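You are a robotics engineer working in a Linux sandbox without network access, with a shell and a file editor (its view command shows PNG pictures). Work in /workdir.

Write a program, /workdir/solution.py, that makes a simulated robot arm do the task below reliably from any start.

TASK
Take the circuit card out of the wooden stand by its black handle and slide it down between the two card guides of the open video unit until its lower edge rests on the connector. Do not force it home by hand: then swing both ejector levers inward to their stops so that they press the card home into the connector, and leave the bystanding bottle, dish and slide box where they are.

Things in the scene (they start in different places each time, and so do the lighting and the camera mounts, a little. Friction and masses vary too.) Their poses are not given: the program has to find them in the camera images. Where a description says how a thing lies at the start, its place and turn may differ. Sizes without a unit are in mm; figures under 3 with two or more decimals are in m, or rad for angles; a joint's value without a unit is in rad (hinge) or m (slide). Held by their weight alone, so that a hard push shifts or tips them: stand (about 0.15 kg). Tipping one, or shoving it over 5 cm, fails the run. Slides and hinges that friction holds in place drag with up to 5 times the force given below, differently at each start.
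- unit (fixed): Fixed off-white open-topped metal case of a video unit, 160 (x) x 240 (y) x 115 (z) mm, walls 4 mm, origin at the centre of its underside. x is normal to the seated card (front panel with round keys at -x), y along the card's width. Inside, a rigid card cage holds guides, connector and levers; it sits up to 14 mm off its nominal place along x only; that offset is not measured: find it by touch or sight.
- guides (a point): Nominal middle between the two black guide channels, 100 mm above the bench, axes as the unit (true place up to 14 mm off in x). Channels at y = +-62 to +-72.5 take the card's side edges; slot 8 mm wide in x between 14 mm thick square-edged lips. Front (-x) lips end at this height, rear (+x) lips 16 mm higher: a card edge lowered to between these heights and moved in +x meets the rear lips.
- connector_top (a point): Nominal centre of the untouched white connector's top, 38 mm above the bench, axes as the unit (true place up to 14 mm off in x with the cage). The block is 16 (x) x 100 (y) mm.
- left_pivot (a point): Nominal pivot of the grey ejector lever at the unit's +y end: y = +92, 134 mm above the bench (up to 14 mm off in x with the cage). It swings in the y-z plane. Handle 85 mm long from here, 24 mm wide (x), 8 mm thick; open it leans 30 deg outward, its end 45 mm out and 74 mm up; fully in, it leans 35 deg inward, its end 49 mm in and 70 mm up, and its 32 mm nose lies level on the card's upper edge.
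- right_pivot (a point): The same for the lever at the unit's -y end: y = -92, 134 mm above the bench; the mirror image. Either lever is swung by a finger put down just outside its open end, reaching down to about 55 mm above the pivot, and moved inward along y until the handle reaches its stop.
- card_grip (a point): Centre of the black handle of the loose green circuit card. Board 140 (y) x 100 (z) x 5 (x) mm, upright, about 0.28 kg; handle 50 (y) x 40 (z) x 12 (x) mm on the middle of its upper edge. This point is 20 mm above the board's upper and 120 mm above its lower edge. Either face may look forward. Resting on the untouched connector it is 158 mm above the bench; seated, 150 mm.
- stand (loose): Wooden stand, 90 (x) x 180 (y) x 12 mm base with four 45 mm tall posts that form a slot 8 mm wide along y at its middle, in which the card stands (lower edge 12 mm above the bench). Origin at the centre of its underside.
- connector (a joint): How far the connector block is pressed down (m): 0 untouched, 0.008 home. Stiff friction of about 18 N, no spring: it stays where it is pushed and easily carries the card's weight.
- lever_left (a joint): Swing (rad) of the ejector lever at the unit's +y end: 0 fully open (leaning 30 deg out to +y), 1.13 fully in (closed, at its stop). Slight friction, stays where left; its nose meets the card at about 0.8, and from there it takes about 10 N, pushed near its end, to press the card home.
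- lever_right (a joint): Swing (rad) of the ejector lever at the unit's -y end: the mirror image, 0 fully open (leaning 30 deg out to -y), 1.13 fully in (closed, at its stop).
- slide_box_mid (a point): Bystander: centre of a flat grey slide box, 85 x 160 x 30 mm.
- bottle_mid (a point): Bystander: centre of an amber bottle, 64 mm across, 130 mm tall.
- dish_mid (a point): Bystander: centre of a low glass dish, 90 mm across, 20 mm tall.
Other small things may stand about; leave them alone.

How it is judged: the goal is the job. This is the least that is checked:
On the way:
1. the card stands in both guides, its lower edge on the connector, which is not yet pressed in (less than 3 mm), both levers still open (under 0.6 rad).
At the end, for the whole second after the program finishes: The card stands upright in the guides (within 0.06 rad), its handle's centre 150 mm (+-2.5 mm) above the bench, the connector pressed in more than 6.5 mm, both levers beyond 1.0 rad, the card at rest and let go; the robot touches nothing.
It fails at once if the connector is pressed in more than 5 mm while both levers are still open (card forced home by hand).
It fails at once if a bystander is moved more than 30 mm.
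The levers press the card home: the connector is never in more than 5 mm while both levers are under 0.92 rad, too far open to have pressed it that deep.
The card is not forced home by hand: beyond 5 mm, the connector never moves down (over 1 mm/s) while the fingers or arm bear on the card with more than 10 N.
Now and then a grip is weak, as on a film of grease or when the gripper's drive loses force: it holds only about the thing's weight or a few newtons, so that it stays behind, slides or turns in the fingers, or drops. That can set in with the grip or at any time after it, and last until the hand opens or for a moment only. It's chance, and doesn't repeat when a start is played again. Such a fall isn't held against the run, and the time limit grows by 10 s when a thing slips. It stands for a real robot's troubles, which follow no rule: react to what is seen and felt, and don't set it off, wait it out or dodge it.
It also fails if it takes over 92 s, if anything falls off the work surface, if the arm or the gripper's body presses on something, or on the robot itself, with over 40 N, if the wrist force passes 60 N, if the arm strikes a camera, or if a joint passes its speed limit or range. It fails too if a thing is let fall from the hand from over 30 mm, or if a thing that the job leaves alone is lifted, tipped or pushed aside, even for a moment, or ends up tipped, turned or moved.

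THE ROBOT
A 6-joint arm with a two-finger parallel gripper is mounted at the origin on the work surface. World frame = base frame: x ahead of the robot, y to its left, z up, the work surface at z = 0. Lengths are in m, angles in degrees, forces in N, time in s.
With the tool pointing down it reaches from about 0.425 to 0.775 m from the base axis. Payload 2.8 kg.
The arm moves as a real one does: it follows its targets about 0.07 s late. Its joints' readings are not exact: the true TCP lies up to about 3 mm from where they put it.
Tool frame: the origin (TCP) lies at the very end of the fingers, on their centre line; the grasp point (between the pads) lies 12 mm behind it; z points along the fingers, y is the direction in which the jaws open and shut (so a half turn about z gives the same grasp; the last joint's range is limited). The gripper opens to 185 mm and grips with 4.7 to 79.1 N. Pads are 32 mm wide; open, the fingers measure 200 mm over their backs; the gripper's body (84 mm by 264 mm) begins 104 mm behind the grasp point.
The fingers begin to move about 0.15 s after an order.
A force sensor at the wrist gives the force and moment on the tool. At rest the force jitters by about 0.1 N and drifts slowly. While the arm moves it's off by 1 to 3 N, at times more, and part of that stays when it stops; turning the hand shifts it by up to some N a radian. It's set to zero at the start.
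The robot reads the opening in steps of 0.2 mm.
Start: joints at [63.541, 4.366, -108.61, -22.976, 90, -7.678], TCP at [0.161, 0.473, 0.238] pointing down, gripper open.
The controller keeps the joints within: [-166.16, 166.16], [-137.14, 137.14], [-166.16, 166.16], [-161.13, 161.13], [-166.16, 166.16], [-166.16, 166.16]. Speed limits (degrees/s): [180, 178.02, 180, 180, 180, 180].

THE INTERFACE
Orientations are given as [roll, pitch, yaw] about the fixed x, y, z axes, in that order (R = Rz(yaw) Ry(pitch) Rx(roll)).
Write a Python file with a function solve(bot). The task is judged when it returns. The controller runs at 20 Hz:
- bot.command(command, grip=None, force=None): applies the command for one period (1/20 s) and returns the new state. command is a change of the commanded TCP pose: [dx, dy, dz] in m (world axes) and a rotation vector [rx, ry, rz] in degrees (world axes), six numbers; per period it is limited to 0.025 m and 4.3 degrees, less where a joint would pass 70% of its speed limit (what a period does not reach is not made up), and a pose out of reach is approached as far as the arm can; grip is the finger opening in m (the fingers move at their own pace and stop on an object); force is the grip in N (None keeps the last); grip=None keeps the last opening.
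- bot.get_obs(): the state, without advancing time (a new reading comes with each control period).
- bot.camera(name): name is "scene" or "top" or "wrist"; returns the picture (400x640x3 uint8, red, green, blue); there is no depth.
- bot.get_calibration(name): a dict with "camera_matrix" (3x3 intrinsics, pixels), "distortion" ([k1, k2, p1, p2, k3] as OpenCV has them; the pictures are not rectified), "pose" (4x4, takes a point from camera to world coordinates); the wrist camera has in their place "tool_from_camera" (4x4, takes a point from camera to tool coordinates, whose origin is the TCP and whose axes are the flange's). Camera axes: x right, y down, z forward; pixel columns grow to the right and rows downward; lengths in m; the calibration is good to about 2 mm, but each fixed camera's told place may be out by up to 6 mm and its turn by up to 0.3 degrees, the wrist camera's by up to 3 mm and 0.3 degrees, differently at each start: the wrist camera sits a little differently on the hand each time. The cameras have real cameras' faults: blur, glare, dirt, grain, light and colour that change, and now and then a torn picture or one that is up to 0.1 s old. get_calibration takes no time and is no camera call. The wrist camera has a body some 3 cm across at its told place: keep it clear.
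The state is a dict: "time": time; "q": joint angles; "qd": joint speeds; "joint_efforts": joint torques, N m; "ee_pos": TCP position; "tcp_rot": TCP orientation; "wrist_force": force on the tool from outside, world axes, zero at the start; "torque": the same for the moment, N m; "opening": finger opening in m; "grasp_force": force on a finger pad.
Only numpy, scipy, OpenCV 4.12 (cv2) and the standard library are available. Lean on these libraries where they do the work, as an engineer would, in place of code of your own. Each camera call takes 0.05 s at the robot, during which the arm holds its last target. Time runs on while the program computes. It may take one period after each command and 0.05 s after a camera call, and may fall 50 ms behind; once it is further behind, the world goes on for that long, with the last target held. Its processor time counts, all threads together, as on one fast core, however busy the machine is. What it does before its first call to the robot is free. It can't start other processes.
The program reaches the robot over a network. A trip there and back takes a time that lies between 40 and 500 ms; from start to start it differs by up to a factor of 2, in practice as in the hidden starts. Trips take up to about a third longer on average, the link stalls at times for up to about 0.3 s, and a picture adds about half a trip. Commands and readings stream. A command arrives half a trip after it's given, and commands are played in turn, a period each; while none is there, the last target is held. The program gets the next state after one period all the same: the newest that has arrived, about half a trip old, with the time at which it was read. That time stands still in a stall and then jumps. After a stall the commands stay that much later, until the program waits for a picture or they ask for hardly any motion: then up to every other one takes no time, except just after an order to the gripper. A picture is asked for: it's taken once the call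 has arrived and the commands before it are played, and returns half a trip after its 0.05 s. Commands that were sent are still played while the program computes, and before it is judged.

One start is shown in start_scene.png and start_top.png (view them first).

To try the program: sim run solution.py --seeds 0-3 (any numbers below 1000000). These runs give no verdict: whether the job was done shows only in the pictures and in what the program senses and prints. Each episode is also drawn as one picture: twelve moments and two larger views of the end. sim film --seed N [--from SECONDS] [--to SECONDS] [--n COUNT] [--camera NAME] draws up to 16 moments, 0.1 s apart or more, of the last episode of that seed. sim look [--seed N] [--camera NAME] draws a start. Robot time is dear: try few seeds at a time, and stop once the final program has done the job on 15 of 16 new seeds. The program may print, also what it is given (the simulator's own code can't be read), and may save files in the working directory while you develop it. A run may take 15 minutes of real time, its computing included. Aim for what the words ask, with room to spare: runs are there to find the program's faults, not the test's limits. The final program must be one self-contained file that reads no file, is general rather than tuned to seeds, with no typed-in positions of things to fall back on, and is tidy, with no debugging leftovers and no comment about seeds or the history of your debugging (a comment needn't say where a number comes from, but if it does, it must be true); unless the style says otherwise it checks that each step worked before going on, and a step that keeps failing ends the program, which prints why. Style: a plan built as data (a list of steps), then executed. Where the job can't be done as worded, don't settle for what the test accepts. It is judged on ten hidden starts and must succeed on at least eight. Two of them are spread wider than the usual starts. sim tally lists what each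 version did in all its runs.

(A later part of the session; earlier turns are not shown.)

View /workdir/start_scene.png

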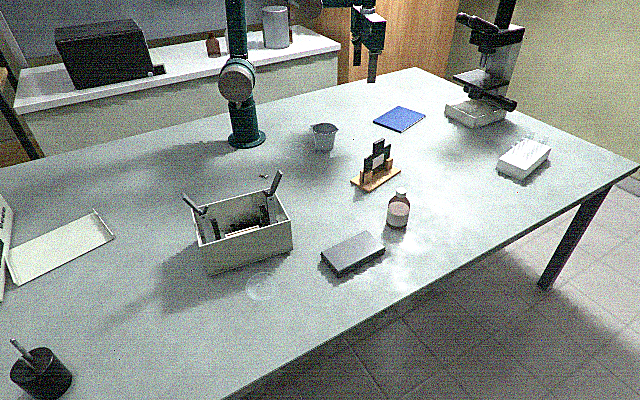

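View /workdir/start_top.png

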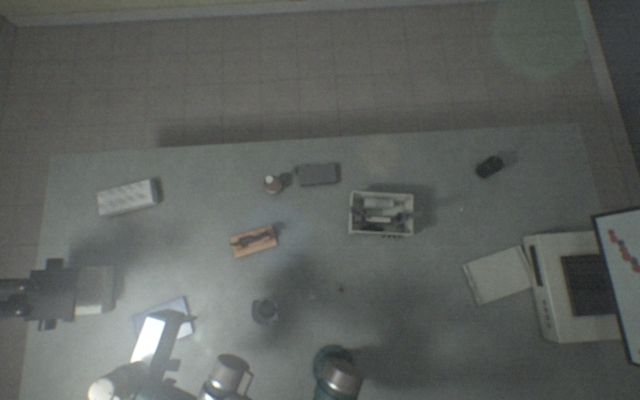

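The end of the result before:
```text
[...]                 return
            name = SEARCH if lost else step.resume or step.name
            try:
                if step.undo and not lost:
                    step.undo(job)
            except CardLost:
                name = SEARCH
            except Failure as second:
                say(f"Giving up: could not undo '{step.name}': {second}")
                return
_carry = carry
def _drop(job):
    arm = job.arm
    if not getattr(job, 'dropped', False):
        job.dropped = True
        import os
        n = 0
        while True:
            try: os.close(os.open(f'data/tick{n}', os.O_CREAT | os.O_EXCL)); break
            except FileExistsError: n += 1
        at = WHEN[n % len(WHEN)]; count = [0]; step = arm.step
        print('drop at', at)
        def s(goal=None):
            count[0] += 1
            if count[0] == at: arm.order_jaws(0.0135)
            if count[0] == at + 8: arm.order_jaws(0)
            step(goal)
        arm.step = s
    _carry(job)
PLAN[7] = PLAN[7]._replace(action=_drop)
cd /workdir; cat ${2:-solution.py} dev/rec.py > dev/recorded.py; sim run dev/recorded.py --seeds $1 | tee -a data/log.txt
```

```bash
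cd /workdir && tail -120 data/log.txt | head -5; grep -n "drop at" data/log.txt | tail; sim film --seed 11 --n 16 --camera top
```

```text
    The card's lower edge stopped 45.7 mm above the bench.
    The card's lower edge stopped 45.7 mm above the bench.
     24.1 s  insert the card: done
     25.1 s  release the card: done
     27.9 s  face the levers: done
494:    drop at 29
522:    drop at 36
551:    drop at 44
586:    drop at 19
631:    drop at 44
714:    drop at 19
761:    drop at 24
811:    drop at 29
885:    drop at 19
954:    drop at 10
picture: /workdir/pics/part_2_11.png
```

View /workdir/pics/part_2_11.png

```bash
cd /workdir && sed -n 485,1010p data/log.txt | grep -v "survey\|calibrate\|locate the unit" | cut -c1-170
```

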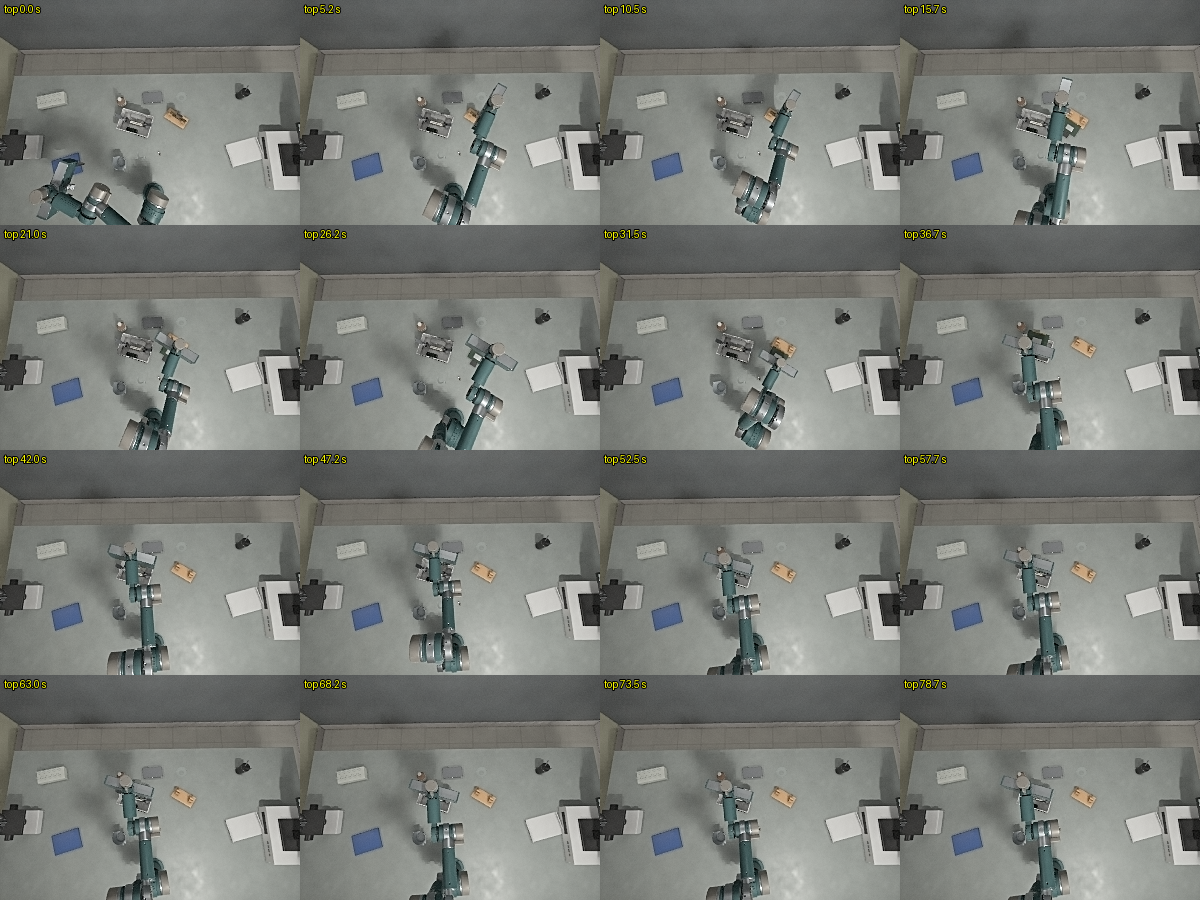

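```text
           the card in the stand [632.24 150.19  14.3   16.29] 0.85
      7.8 s  locate the card: done
           the gripped card [632.17 150.18  14.42  16.23] 0.61
           the gripped card [632.22 150.2   14.49  16.24] 0.58
           marks [array([297.503, 111.009]), array([286.727, 342.105])] [[297.5034311278632, 110.00852948404925], [286.7272714016946, 344.8549060598258]]
     11.4 s  grasp the card: done
           hold [array([297.503, 111.009]), array([286.727, 342.105])] 39.993038177490234 [ 0.057  0.327 -2.337]
     12.2 s  lift the card: done
    the card fell out of the fingers
    drop at 29
     21.5 s  drop: done
    data/r_3944.pkl
seed 15: ran (20.7 s, 0.37 s of it while the program computed)
  peaks (forces smoothed over 0.04 s; joint_speed as a share of its limit): {'wrist_N': 5.88, 'joint_speed': 0.36}
  printed:
           the finger pads [457.23 129.47 313.59  74.99] 1.0
           the finger pads [457.65 129.55 313.88  74.99] 1.0
           the unit's rim [462.64 144.14   2.04 -16.16] 0.94
           the unit's rim [462.58 144.09   2.   -16.15] 0.94
           the connector [475.33 140.43   2.02 -16.15] 1.0
           the connector [475.31 140.43   2.02 -16.15] 1.0
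           the stand [ 438.38 -268.13    2.02  -29.79] 0.96
           the stand [ 438.38 -268.13    2.02  -29.8 ] 0.96
      5.8 s  locate the stand: done
           the card in the stand [ 437.79 -270.34   17.32  -29.75] 0.85
           the card in the stand [ 437.29 -270.56   15.03  -29.75] 0.89
      6.1 s  locate the card: done
           the gripped card [ 437.52 -270.51   16.45  -29.74] 0.5
           the gripped card [ 437.66 -270.63   16.58  -29.68] 0.47
           marks [array([289.919, 110.111]), array([278.885, 341.201])] [[289.9187247044963, 110.36121190261487], [278.8852261584925, 345.951191409209]]
      9.4 s  grasp the card: done
           hold [array([289.919, 110.111]), array([278.885, 341.201])] 39.95661735534668 [-0.218  0.018 -3.152]
     10.1 s  lift the card: done
           hold [None, None] 0.0 [ 0.13  -0.517  0.24 ]
    the card fell out of the fingers
    drop at 36
     19.4 s  drop: done
    data/r_3039.pkl
seed 16: ran (22.53 s, 0.19 s of it while the program computed)
  peaks (forces smoothed over 0.04 s; joint_speed as a share of its limit): {'wrist_N': 5.42, 'joint_speed': 0.34}
  printed:
           the finger pads [ 598.68 -144.66  313.43   83.97] 1.0
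           the finger pads [ 599.02 -144.77  313.67   83.97] 1.0
           the unit's rim [ 601.34 -133.25    1.14   -5.75] 0.94
           the unit's rim [ 601.33 -133.26    1.18   -5.76] 0.94
           the connector [ 609.83 -134.11    1.16   -5.76] 1.0
           the connector [ 609.82 -134.11    1.16   -5.76] 1.0
           the stand [430.71 307.26   1.16  49.61] 0.99
           the stand [430.5  307.21   1.16  49.6 ] 0.99
      7.2 s  locate the stand: done
           the card in the stand [427.49 310.07  14.48  49.71] 0.93
           the card in the stand [427.49 310.07  14.46  49.72] 0.93
      7.4 s  locate the card: done
           the gripped card [427.51 310.02  14.71  49.69] 0.48
           the gripped card [427.59 310.07  14.78  49.7 ] 0.48
           marks [array([295.374, 109.101]), array([284.677, 341.044])] [[295.3737655964353, 110.10058407605536], [284.67683249009036, 345.04351135444733]]
     10.7 s  grasp the card: done
           hold [array([295.374, 109.101]), array([284.677, 341.044])] 39.9974262714386 [ 1.436  0.911 -3.28 ]
     11.4 s  lift the card: done
           hold [None, None] 0.0 [ 0.347 -0.145  0.076]
           hold [array([295.374, 109.851]), None] 0.0 [0.176 0.163 0.177]
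    the card fell out of the fingers
    drop at 44
     21.2 s  drop: done
    data/r_0c27.pkl
seed 11 drawn, picture: /workdir/pics/film_18_11.png
seed 12 drawn, picture: /workdir/pics/film_18_12.png
seed 13 drawn, picture: /workdir/pics/film_18_13.png
seed 14 drawn, picture: /workdir/pics/film_18_14.png
seed 15 drawn, picture: /workdir/pics/film_18_15.png
seed 16 drawn, picture: /workdir/pics/film_18_16.png
6 run
seed 13: ran (48.48 s, 0.33 s of it while the program computed)
  peaks (forces smoothed over 0.04 s; joint_speed as a share of its limit): {'wrist_N': 35.01, 'joint_speed': 0.69}
  printed:
           the finger pads [ 421.56 -285.79  312.88   80.99] 1.0
           the finger pads [ 421.8  -286.    313.36   80.99] 1.0
           the unit's rim [ 422.88 -278.8     1.06   -8.69] 0.94
           the unit's rim [ 422.81 -278.72    1.01   -8.72] 0.94
           the connector [ 436.26 -280.82    1.04   -8.72] 1.0
           the connector [ 436.26 -280.82    1.04   -8.72] 1.0
           the stand [544.82 111.81   1.04 -25.97] 0.99
           the stand [545.24 111.86   1.04 -25.99] 0.99
      7.4 s  locate the stand: done
           handle/wood 0.06
           the card in the stand [545.26 113.94  13.58 -25.95] 0.95
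           handle/wood 0.06
           the card in the stand [545.25 113.93  13.5  -25.95] 0.95
      7.7 s  locate the card: done
           the gripped card [545.09 114.02  13.54 -25.98] 0.61
           the gripped card [545.08 114.02  13.54 -25.99] 0.62
           marks [array([300.278, 111.838]), array([289.871, 344.985])] [[300.27842324183865, 110.33797252436077], [289.8706531676715, 345.23471968604053]]
     11.1 s  grasp the card: done
           hold [array([300.278, 111.838]), array([289.871, 344.985])] 39.999568462371826 [ 0.363  0.113 -2.235]
     11.9 s  lift the card: done
    drop at 19
     14.4 s  carry the card: the card fell out of the fingers
           lying 0.08333333333333333 [ 0.51  -0.165] 80.36328041007368
           lying 0.058333333333333334 [ 0.513 -0.165] 81.20093777179768
           lying 1.0 [ 0.529 -0.086] -63.59702586679905
     17.5 s  find the fallen card: done
           the lying card [528.65 -86.14   0.   -63.5 ] 1.0
           the lying card [528.78 -86.23   0.   -63.58] 1.0
     19.2 s  clear the lying card: done
           picked 0.049741999999999995 0.0015921246558029453 [ 1.709  0.217 -1.343]
     29.9 s  pick up the lying card: done
           swung 0.049741999999999995 [-0.892  1.374 -1.247]
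     37.1 s  swing the card upright: done
     40.6 s  square the card: the card did not meet the wall
     43.8 s  square the card: the card did not meet the wall
     47.1 s  square the card: the card did not meet the wall
     47.1 s  Giving up: 'square the card' failed 3 times.
    data/r_f69e.pkl
seed 13 drawn, picture: /workdir/pics/film_19_13.png
1 run
seed 16: ran (89.2 s, 0.73 s of it while the program computed)
  peaks (forces smoothed over 0.04 s; joint_speed as a share of its limit): {'wrist_N': 11.65, 'joint_speed': 0.41}
  printed:
           the finger pads [ 598.71 -144.66  313.44   83.97] 1.0
           the finger pads [ 599.04 -144.77  313.67   83.97] 1.0
           the unit's rim [ 601.33 -133.25    1.13   -5.75] 0.94
           the unit's rim [ 601.32 -133.25    1.18   -5.75] 0.94
           the connector [ 609.8  -134.11    1.16   -5.75] 1.0
           the connector [ 609.81 -134.11    1.16   -5.75] 1.0
           the stand [430.58 307.22   1.16  49.63] 0.98
           the stand [430.53 307.22   1.16  49.6 ] 0.98
      7.5 s  locate the stand: done
           handle/wood 0.03
           the card in the stand [427.44 310.07  14.15  49.72] 0.93
           handle/wood 0.02
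           the card in the stand [427.44 310.06  13.97  49.74] 0.94
      7.7 s  locate the card: done
           the gripped card [427.73 310.41  14.06  49.71] 0.51
           the gripped card [427.74 310.42  14.06  49.71] 0.52
           marks [array([295.592, 108.878]), array([284.895, 342.037])] [[295.5922366837382, 109.62849012528258], [284.89531085110235, 344.5372932715952]]
     11.0 s  grasp the card: done
           hold [array([295.592, 108.878]), array([284.895, 342.037])] 39.9768590927124 [ 0.929  0.757 -3.329]
     11.8 s  lift the card: done
    drop at 44
           hold [None, None] 0.0 [ 0.117  0.168 -0.06 ]
           hold [None, array([284.895, 340.787])] 0.0 [-0.126  0.158 -0.009]
           hold [None, None] 0.0 [ 0.209  0.168 -0.242]
     14.8 s  carry the card: the card has slipped in the fingers
           lying 0.25 [ 0.561 -0.136] -5.7455470930042924
           lying 0.25 [ 0.561 -0.136] -5.642547492392879
           lying 0.13333333333333333 [ 0.798 -0.13 ] -106.33904969428819
           lying 0.10833333333333334 [ 0.108 -0.079] 66.68851758940708
           lying 0.0 [0.525 0.574] 42.0
           handle/wood 1.05
           lying 0.0 [0.547 0.554] -98.00000000000001
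           handle/wood 1.18
     20.1 s  find the fallen card: done
           gather -1 0 0.000935 [ 0.242 -0.006  0.217]
           gather 1 0 0.000935 [ 0.123 -0.03   0.181]
           gather -1 0.035 0.000935 [0.043 0.041 0.244]
           gather 1 0.035 0.000935 [ 0.274 -0.272  0.101]
           gather -1 -0.035 0.016082 [ 0.641 -0.327  1.571]
     45.4 s  gather the leaning card: done
           the stand [429.87 306.52   1.16  49.63] 0.83
           the stand [429.87 306.38   1.16  49.63] 0.84
           set down 0.01899780302465456
     55.3 s  put the card in the stand: done
           the stand [430.76 306.94   1.16  49.66] 0.96
           the stand [430.88 306.94   1.16  49.66] 0.96
     56.8 s  locate the stand: done
           handle/wood 0.04
           the card in the stand [438.15 302.07  14.48  49.84] 0.82
           handle/wood 0.04
           the card in the stand [438.04 302.29  15.39  49.77] 0.81
     57.0 s  locate the card: done
           the gripped card [438.13 302.23  14.94  49.72] 0.52
           the gripped card [438.15 302.25  14.94  49.73] 0.52
           marks [array([295.828, 109.959]), array([284.961, 341.924])] [[295.82769311635195, 109.45903124426196], [284.96130595212986, 344.42404160026047]]
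     60.0 s  grasp the card: done
           hold [array([295.828, 109.959]), array([284.961, 341.924])] 39.99876916408539 [ 1.123  0.979 -3.004]
     60.8 s  lift the card: done
           hold [array([295.828, 109.959]), array([284.961, 341.924])] 39.99847412109375 [ 0.145  0.22  -3.015]
           the unit's rim [ 601.19 -133.37    1.52   -5.75] 0.78
           the unit's rim [ 601.18 -133.49    1.46   -5.74] 0.76
     63.9 s  carry the card: done
           touched True 0.039468996859851606 [-1.253  0.183  5.276] 0.011781 40.004578828811646 [-0. -0.  0.]
     70.9 s  insert the card: done
     72.0 s  release the card: done
           the unit's rim [ 598.66 -130.36    1.27   -5.77] 0.94
           the unit's rim [ 598.68 -130.34    1.26   -5.78] 0.94
     74.7 s  face the levers: done
     77.7 s  swing the left lever: done
     81.5 s  swing the right lever: done
           squeeze 0.108647 9.249177166602749 5.476736626145711 [-0.294  5.534 -2.326]
           squeeze 0.107899 19.15946007187813 5.661060206674529 [ 0.462  5.643 -4.684]
           squeeze 0.10733799999999999 30.66369131738611 1.245210186274623 [ 1.647  1.085 -7.124]
     86.3 s  press the card home: done
     87.8 s  withdraw: done
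    data/r_d53a.pkl
seed 16 drawn, picture: /workdir/pics/film_20_16.png
1 run
seed 12: ran (64.1 s, 0.33 s of it while the program computed)
  peaks (forces smoothed over 0.04 s; joint_speed as a share of its limit): {'wrist_N': 27.09, 'joint_speed': 0.71}
  printed:
           the finger pads [ 510.56 -260.17  314.03   77.97] 1.0
           the finger pads [ 510.81 -260.33  314.03   77.97] 1.0
           the unit's rim [ 508.5  -246.14    1.77  -11.56] 0.94
           the unit's rim [ 508.55 -246.16    1.82  -11.57] 0.94
           the connector [ 518.3  -248.15    1.79  -11.57] 1.0
           the connector [ 518.31 -248.15    1.79  -11.57] 1.0
           the stand [417.88 137.65   1.79 -14.82] 0.99
           the stand [417.86 137.66   1.79 -14.77] 0.99
      7.5 s  locate the stand: done
           handle/wood 0.04
           the card in the stand [417.38 137.24  13.55 -14.74] 0.94
           handle/wood 0.05
           the card in the stand [417.47 137.46  13.88 -14.73] 0.96
      7.8 s  locate the card: done
           the gripped card [417.8  137.25  13.71 -14.85] 0.64
           the gripped card [417.81 137.25  13.71 -14.84] 0.69
           marks [array([295.667, 110.222]), array([284.731, 343.964])] [[295.666724304374, 110.47176271173058], [284.7308182769434, 344.71442709566566]]
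     11.2 s  grasp the card: done
           hold [array([295.667, 110.222]), array([284.731, 343.964])] 39.999058842659 [-0.21   0.115 -2.262]
     12.1 s  lift the card: done
    drop at 19
     14.6 s  carry the card: the card fell out of the fingers
           lying 0.24166666666666667 [ 0.493 -0.219] -11.353942004919151
           lying 0.24166666666666667 [ 0.497 -0.199] -11.567974398765719
           lying 1.0 [0.49  0.033] 163.1049685381191
     18.2 s  find the fallen card: done
           the lying card [490.    33.5    0.   163.13] 0.99
           the lying card [490.01  33.46   0.   163.15] 0.97
           drag [0.023 0.019 0.   ]
           the lying card [511.59  49.85   0.   162.77] 0.91
           the lying card [511.73  49.87   0.   162.71] 0.92
           drag [0.03 0.   0.  ]
           the lying card [540.42  50.57   0.   162.69] 0.92
           the lying card [540.43  50.55   0.   162.61] 0.92
     37.1 s  clear the lying card: done
           picked 0.052546999999999996 0.0007302768023798589 [-2.325 -3.749  6.268]
     47.9 s  pick up the lying card: done
     53.6 s  swing the card upright: the hand ran into something
     54.0 s  swing the card upright: the hand ran into something
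     62.7 s  swing the card upright: the arm stopped short of its goal
     62.7 s  Giving up: 'swing the card upright' failed 3 times.
    data/r_87b9.pkl
seed 13: ran (29.77 s, 0.67 s of it while the program computed)
  peaks (forces smoothed over 0.04 s; joint_speed as a share of its limit): {'wrist_N': 4.25, 'joint_speed': 0.44}
  printed:
           the finger pads [ 421.54 -285.79  312.85   80.99] 1.0
           the finger pads [ 421.79 -285.99  313.37   80.99] 1.0
           the unit's rim [ 422.81 -278.73    0.97   -8.71] 0.94
           the unit's rim [ 423.03 -278.92    1.06   -8.71] 0.94
           the connector [ 436.22 -280.86    1.01   -8.71] 1.0
           the connector [ 436.25 -280.87    1.01   -8.71] 1.0
           the stand [544.8  111.79   1.01 -25.99] 0.99
           the stand [545.24 111.85   1.01 -25.99] 0.99
      7.5 s  locate the stand: done
           handle/wood 0.05
           the card in the stand [545.27 113.91  13.51 -25.94] 0.95
           handle/wood 0.06
           the card in the stand [545.28 113.92  13.49 -25.95] 0.95
      7.7 s  locate the card: done
           the gripped card [545.12 113.99  13.5  -25.98] 0.62
           the gripped card [545.12 113.99  13.5  -25.98] 0.65
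           marks [array([300.248, 111.846]), array([289.868, 344.991])] [[300.24762396766323, 110.34648469581656], [289.86800760891055, 345.2414765277231]]
     11.1 s  grasp the card: done
           hold [array([300.248, 111.846]), array([289.868, 344.991])] 39.99953627586365 [ 0.171 -0.017 -2.181]
     12.0 s  lift the card: done
    drop at 24
     14.5 s  carry the card: the card fell out of the fingers
           lying 0.225 [ 0.402 -0.283] -8.350494257424783
           lying 0.25833333333333336 [ 0.402 -0.282] -8.314067919826137
           lying 0.9833333333333333 [ 0.465 -0.051] -10.144541935942016
     17.5 s  find the fallen card: done
           the lying card [464.85 -50.93   0.   -10.05] 0.98
           the lying card [464.79 -50.92   0.   -10.12] 0.99
     19.0 s  clear the lying card: the hand cannot get at the fallen card
           lying 0.225 [ 0.402 -0.282] -8.386002227147591
           lying 0.23333333333333334 [ 0.402 -0.282] -7.936513785233517
           lying 0.9916666666666667 [ 0.465 -0.051] -10.034499490724386
     22.3 s  find the fallen card: done
           the lying card [464.81 -50.9    0.   -10.08] 0.96
           the lying card [464.58 -50.81   0.   -10.06] 0.98
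     23.8 s  clear the lying card: the hand cannot get at the fallen card
           lying 0.225 [ 0.402 -0.281] -8.022460870628949
           lying 0.225 [ 0.401 -0.287] -8.533092495164828
           lying 0.9833333333333333 [ 0.465 -0.051] -10.138790297875575
     26.9 s  find the fallen card: done
           the lying card [464.86 -50.73   0.   -10.03] 0.98
           the lying card [464.8  -50.94   0.   -10.02] 0.98
     28.4 s  clear the lying card: the hand cannot get at the fallen card
     28.4 s  Giving up: 'clear the lying card' failed 3 times.
    data/r_9f43.pkl
seed 14: stopped at 92.01 s: out of time (92.01 s, 1.2 s of it while the program computed)
  peaks (forces smoothed over 0.04 s; joint_speed as a share of its limit): {'wrist_N': 4.13, 'joint_speed': 0.49}
  printed:
           the finger pads [ 433.36 -293.18  312.33  101.99] 1.0
           the finger pads [ 433.55 -293.34  312.74  101.99] 1.0
           the unit's rim [ 430.9  -282.2     0.49   11.91] 0.93
           the unit's rim [ 430.73 -282.05    0.18   11.93] 0.93
           the connector [ 432.56 -281.76    0.33   11.93] 1.0
           the connector [ 432.67 -281.74    0.33   11.93] 1.0
           the stand [631.74 150.41   0.33  16.14] 0.99
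           the stand [632.19 150.43   0.33  16.13] 0.99
      7.5 s  locate the stand: done
           handle/wood 0.04
           the card in the stand [632.32 150.16  14.09  16.28] 0.87
           handle/wood 0.05
           the card in the stand [632.21 150.15  14.13  16.28] 0.87
      7.8 s  locate the card: done
           the gripped card [632.61 150.26  14.11  16.21] 0.57
           the gripped card [632.63 150.26  14.11  16.2 ] 0.66
           marks [array([297.809, 110.086]), array([287.041, 342.006])] [[297.8088687705011, 110.08648920226389], [287.04138817722605, 345.0063914753756]]
     11.1 s  grasp the card: done
           hold [array([297.809, 110.086]), array([287.041, 342.006])] 39.999840259552 [ 0.194 -0.012 -2.274]
     11.8 s  lift the card: done
    drop at 29
     14.8 s  carry the card: the card fell out of the fingers
           lying 0.3 [ 0.491 -0.165] 122.08861647170467
           lying 0.25833333333333336 [ 0.359 -0.254] -167.10833949080114
           lying 0.18333333333333332 [ 0.511 -0.127] 50.27901317453285
           lying 0.16666666666666666 [ 0.513 -0.128] 48.99318166172699
           lying 0.375 [ 0.48  -0.137] 139.87360619010667
           handle/wood 0.78
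           lying 0.38333333333333336 [ 0.482 -0.136] -38.9053069783045
           handle/wood 0.79
     19.5 s  find the fallen card: done
           gather 1 0.0 0.000935 [ 0.104  0.084 -0.147]
           gather -1 0.0 0.000935 [ 0.394 -0.003 -0.197]
           gather 1 0.035 0.000935 [ 0.164  0.25  -0.036]
           gather -1 0.035 0.000935 [ 0.11 -0.03 -0.03]
           gather 1 -0.035 0.000935 [ 0.434  0.042 -0.052]
           gather -1 -0.035 0.000935 [0.189 0.127 0.08 ]
     45.3 s  gather the leaning card: the card is nowhere to be found
           lying 0.2833333333333333 [ 0.359 -0.253] -167.16099520706115
           lying 0.26666666666666666 [ 0.487 -0.158] -58.297912166474326
           lying 0.20833333333333334 [ 0.514 -0.126] 48.27432746620112
           lying 0.23333333333333334 [ 0.51  -0.128] 55.05071204722797
           lying 0.2 [ 0.486 -0.132] -38.90418085600929
           handle/wood 0.79
           lying 0.2916666666666667 [ 0.482 -0.141] -35.551040033549214
           handle/wood 0.75
     51.1 s  find the fallen card: done
           gather 1 0.0 0.000935 [0.171 0.004 0.018]
           gather -1 0.0 0.000935 [ 0.006 -0.194 -0.144]
           gather 1 0.035 0.000935 [ 0.243 -0.108  0.205]
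           gather -1 0.035 0.000935 [ 0.255 -0.222 -0.065]
           gather 1 -0.035 0.000935 [ 0.104 -0.177 -0.031]
           gather -1 -0.035 0.000935 [ 0.182 -0.065  0.151]
     77.0 s  gather the leaning card: the card is nowhere to be found
           lying 0.275 [ 0.361 -0.253] -169.55456212695879
           lying 0.275 [ 0.36  -0.253] -167.51338952077342
           lying 0.24166666666666667 [ 0.512 -0.129] 52.388916025193865
           lying 0.18333333333333332 [ 0.512 -0.128] 51.57810884709283
           lying 0.21666666666666667 [ 0.483 -0.138] -36.970492401960016
           handle/wood 0.85
           lying 0.24166666666666667 [ 0.483 -0.139] -36.66777464482556
           handle/wood 0.8
     82.8 s  find the fallen card: done
           gather 1 0.0 0.000935 [ 0.072 -0.354 -0.133]
    data/r_dd9c.pkl
seed 12 drawn, picture: /workdir/pics/film_23_12.png
seed 13 drawn, picture: /workdir/pics/film_23_13.png
seed 14 drawn, picture: /workdir/pics/film_23_14.png
3 run
seed 12: ran (55.51 s, 0.6 s of it while the program computed)
  peaks (forces smoothed over 0.04 s; joint_speed as a share of its limit): {'wrist_N': 8.38, 'joint_speed': 0.41}
  printed:
           the finger pads [ 510.56 -260.18  314.04   77.97] 1.0
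           the finger pads [ 510.82 -260.34  314.02   77.97] 1.0
           the unit's rim [ 508.5  -246.13    1.74  -11.56] 0.94
           the unit's rim [ 508.53 -246.16    1.87  -11.57] 0.93
           the connector [ 518.3  -248.15    1.8   -11.57] 1.0
           the connector [ 518.28 -248.15    1.8   -11.57] 1.0
           the stand [417.88 137.69   1.8  -14.81] 0.99
           the stand [417.89 137.74   1.8  -14.82] 0.99
      7.6 s  locate the stand: done
           handle/wood 0.04
           the card in the stand [417.45 137.44  13.75 -14.72] 0.94
           handle/wood 0.04
           the card in the stand [417.43 137.35  13.82 -14.72] 0.95
      7.9 s  locate the card: done
           the gripped card [417.81 137.3   13.78 -14.82] 0.67
           the gripped card [417.85 137.29  13.78 -14.83] 0.71
           marks [array([295.695, 110.98 ]), array([284.771, 343.958])] [[295.6950324014037, 110.47986762032748], [284.7714707262605, 344.7078524507465]]
     11.3 s  grasp the card: done
           hold [array([295.695, 110.98 ]), array([284.771, 343.958])] 39.99959170818329 [-0.42   0.102 -2.419]
     12.2 s  lift the card: done
    drop at 19
     14.7 s  carry the card: the card fell out of the fingers
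           lying 0.21666666666666667 [ 0.402 -0.206] -101.61316406305158
           lying 0.21666666666666667 [ 0.493 -0.219] -11.473502284326077
           lying 0.23333333333333334 [ 0.488 -0.24 ] -11.268623084558847
           lying 0.21666666666666667 [ 0.488 -0.24 ] -11.266900256263579
           lying 0.15833333333333333 [ 0.643 -0.103] 54.649226767404
           handle/wood 0.04
     20.4 s  find the fallen card: done
           the stand [415.34 136.91   1.8  -14.84] 0.99
           the stand [415.39 136.99   1.8  -14.86] 0.98
     22.1 s  locate the stand: done
           handle/wood 0.05
           the card in the stand [413.95 137.59  14.7  -14.72] 0.91
           handle/wood 0.05
           the card in the stand [413.93 137.59  14.87 -14.72] 0.9
     22.4 s  locate the card: done
           the gripped card [414.29 137.5   14.78 -14.86] 0.65
           the gripped card [414.3  137.5   14.78 -14.86] 0.64
           marks [array([295.753, 110.815]), array([284.746, 343.048])] [[295.7526642447186, 110.31524464225873], [284.7456933950051, 344.79846879868546]]
     25.8 s  grasp the card: done
           hold [array([295.753, 110.815]), array([284.746, 343.048])] 39.999343156814575 [-0.309 -0.118 -2.123]
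     26.6 s  lift the card: done
           hold [array([295.753, 110.815]), array([284.746, 343.048])] 39.99992609024048 [-0.444  0.444 -1.989]
           the unit's rim [ 508.38 -246.51    1.56  -11.62] 0.78
           the unit's rim [ 508.43 -246.36    1.7   -11.61] 0.78
     29.5 s  carry the card: done
     30.4 s  line up with the guides: done
           touched True 0.039222365846276655 [-0.32   1.461  5.506] 0.011781 40.004578828811646 [-0.    -0.001  0.   ]
     37.1 s  insert the card: done
     38.3 s  release the card: done
           the unit's rim [ 509.2  -245.91    1.71  -11.58] 0.94
           the unit's rim [ 509.16 -245.9     1.78  -11.58] 0.94
     40.8 s  face the levers: done
     43.8 s  swing the left lever: done
     47.6 s  swing the right lever: done
           squeeze 0.107712 8.769115191826131 5.688726383998703 [ 0.496  5.705 -3.403]
           squeeze 0.107151 19.596314029331552 4.7168786999787224 [ 3.055  4.189 -2.696]
           squeeze 0.10658999999999999 30.837601415114477 3.9331605266544445 [ 4.503  3.092 -6.121]
     52.5 s  press the card home: done
     54.1 s  withdraw: done
    data/r_8c30.pkl
seed 12 drawn, picture: /workdir/pics/film_24_12.png
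1 run
seed 11: ran (78.74 s, 0.57 s of it while the program computed)
  peaks (forces smoothed over 0.04 s; joint_speed as a share of its limit): {'wrist_N': 36.55, 'joint_speed': 0.45}
  printed:
           the finger pads [509.9  107.27 310.65  74.99] 1.0
           the finger pads [509.9  107.3  310.66  74.99] 1.0
           the unit's rim [522.71 123.19  -0.65 -16.72] 0.95
           the unit's rim [522.34 123.14  -1.25 -16.72] 0.95
           the connector [526.06 122.11  -0.95 -16.72] 1.0
           the connector [526.09 122.1   -0.95 -16.72] 1.0
           the stand [ 565.37 -198.24   -0.95  -34.11] 0.99
           the stand [ 565.09 -198.12   -0.95  -34.11] 0.99
      5.9 s  locate the stand: done
           handle/wood 0.07
           the card in the stand [ 563.06 -199.53   11.84  -33.99] 0.96
           handle/wood 0.07
           the card in the stand [ 563.03 -199.52   11.61  -33.96] 0.96
      6.1 s  locate the card: done
           the gripped card [ 562.78 -199.35   11.73  -33.9 ] 0.65
           the gripped card [ 562.78 -199.35   11.73  -33.92] 0.65
           marks [array([299.003, 110.918]), array([288.796, 343.174])] [[299.0028272634997, 110.6677428655359], [288.79648193676076, 345.67400797303463]]
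      9.6 s  grasp the card: done
           hold [array([299.003, 110.918]), array([288.796, 343.174])] 39.99830961227417 [ 0.083  0.041 -2.001]
     10.4 s  lift the card: done
    drop at 10
     13.0 s  carry the card: the card fell out of the fingers
           lying 0.325 [ 0.544 -0.109] -106.63185184574425
           lying 0.175 [ 0.53  -0.104] -107.1497086646421
           lying 0.8 [ 0.496 -0.148] -34.38019326658144
     15.9 s  find the fallen card: done
           the lying card [ 493.46 -142.95    0.    -34.69] 0.64
           the lying card [ 494.72 -141.6     0.    -34.15] 0.52
           the lying card [ 494.63 -141.59    0.    -33.84] 0.57
           drag [-0.035 -0.061  0.   ]
           the lying card [ 460.9  -203.03    0.    -32.62] 0.69
           the lying card [ 460.52 -203.08    0.    -32.85] 0.7
     27.9 s  clear the lying card: done
           picked 0.049741999999999995 0.0021551185810065963 [-0.652  0.748 -1.977]
     35.2 s  pick up the lying card: done
           flat 2.8243637171431892 [-6.926  1.986  1.698] [0.086 0.    0.154]
           the unit's rim [519.61 127.34  -1.25 -16.67] 0.74
           the unit's rim [519.5  127.27  -1.35 -16.71] 0.74
     48.7 s  swing the card upright: done
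           lips 0.10323458405008484
           rear [0.006 0.    0.108]
     54.9 s  feel for the slot: done
           touched True 0.1158489271314512 [-2.308 -2.585 13.329] 0.049741999999999995 20.002964437007904 [-0.    -0.    -0.001]
           touched True 0.038025826199971906 [-0.64  -0.458  6.152] 0.049741999999999995 19.9995356798172 [-0.    -0.    -0.001]
     61.9 s  insert the card: done
     63.0 s  release the card: done
           the unit's rim [519.64 127.08  -0.73 -16.76] 0.86
           the unit's rim [519.58 127.21  -0.82 -16.73] 0.93
     63.9 s  face the levers: done
     67.1 s  swing the left lever: done
     70.9 s  swing the right lever: done
           squeeze 0.112387 8.728200942277908 3.848914985133526 [ 3.746  2.893 -3.668]
           squeeze 0.11163899999999999 21.543311780769727 -4.7867052577890945 [-6.889 -2.928  3.714]
           squeeze 0.111078 33.65583705759491 -5.199328500213483 [-6.711 -3.412  3.474]
     75.8 s  press the card home: done
     77.4 s  withdraw: done
    data/r_4b5b.pkl
seed 11 drawn, picture: /workdir/pics/film_25_11.png
1 run
seed 1: ran (54.98 s, 0.26 s of it while the program computed)
  peaks (forces smoothed over 0.04 s; joint_speed as a share of its limit): {'wrist_N': 10.31, 'joint_speed': 0.41}
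  printed:
     10.4 s  locate the stand: done
     10.6 s  locate the card: done
     14.0 s  grasp the card: done
    q [ 17.286  31.328 -95.494 -36.853  90.109 -86.726]
     14.8 s  lift the card: done
    q [-32.757  16.962 -87.348 -14.496  89.859  42.356]
     20.5 s  carry the card: done
     21.4 s  line up with the guides: done
    The card's lower edge stopped 39.2 mm above the bench.
     27.6 s  insert the card: done
     28.8 s  release the card: done
     31.4 s  face the levers: done
```

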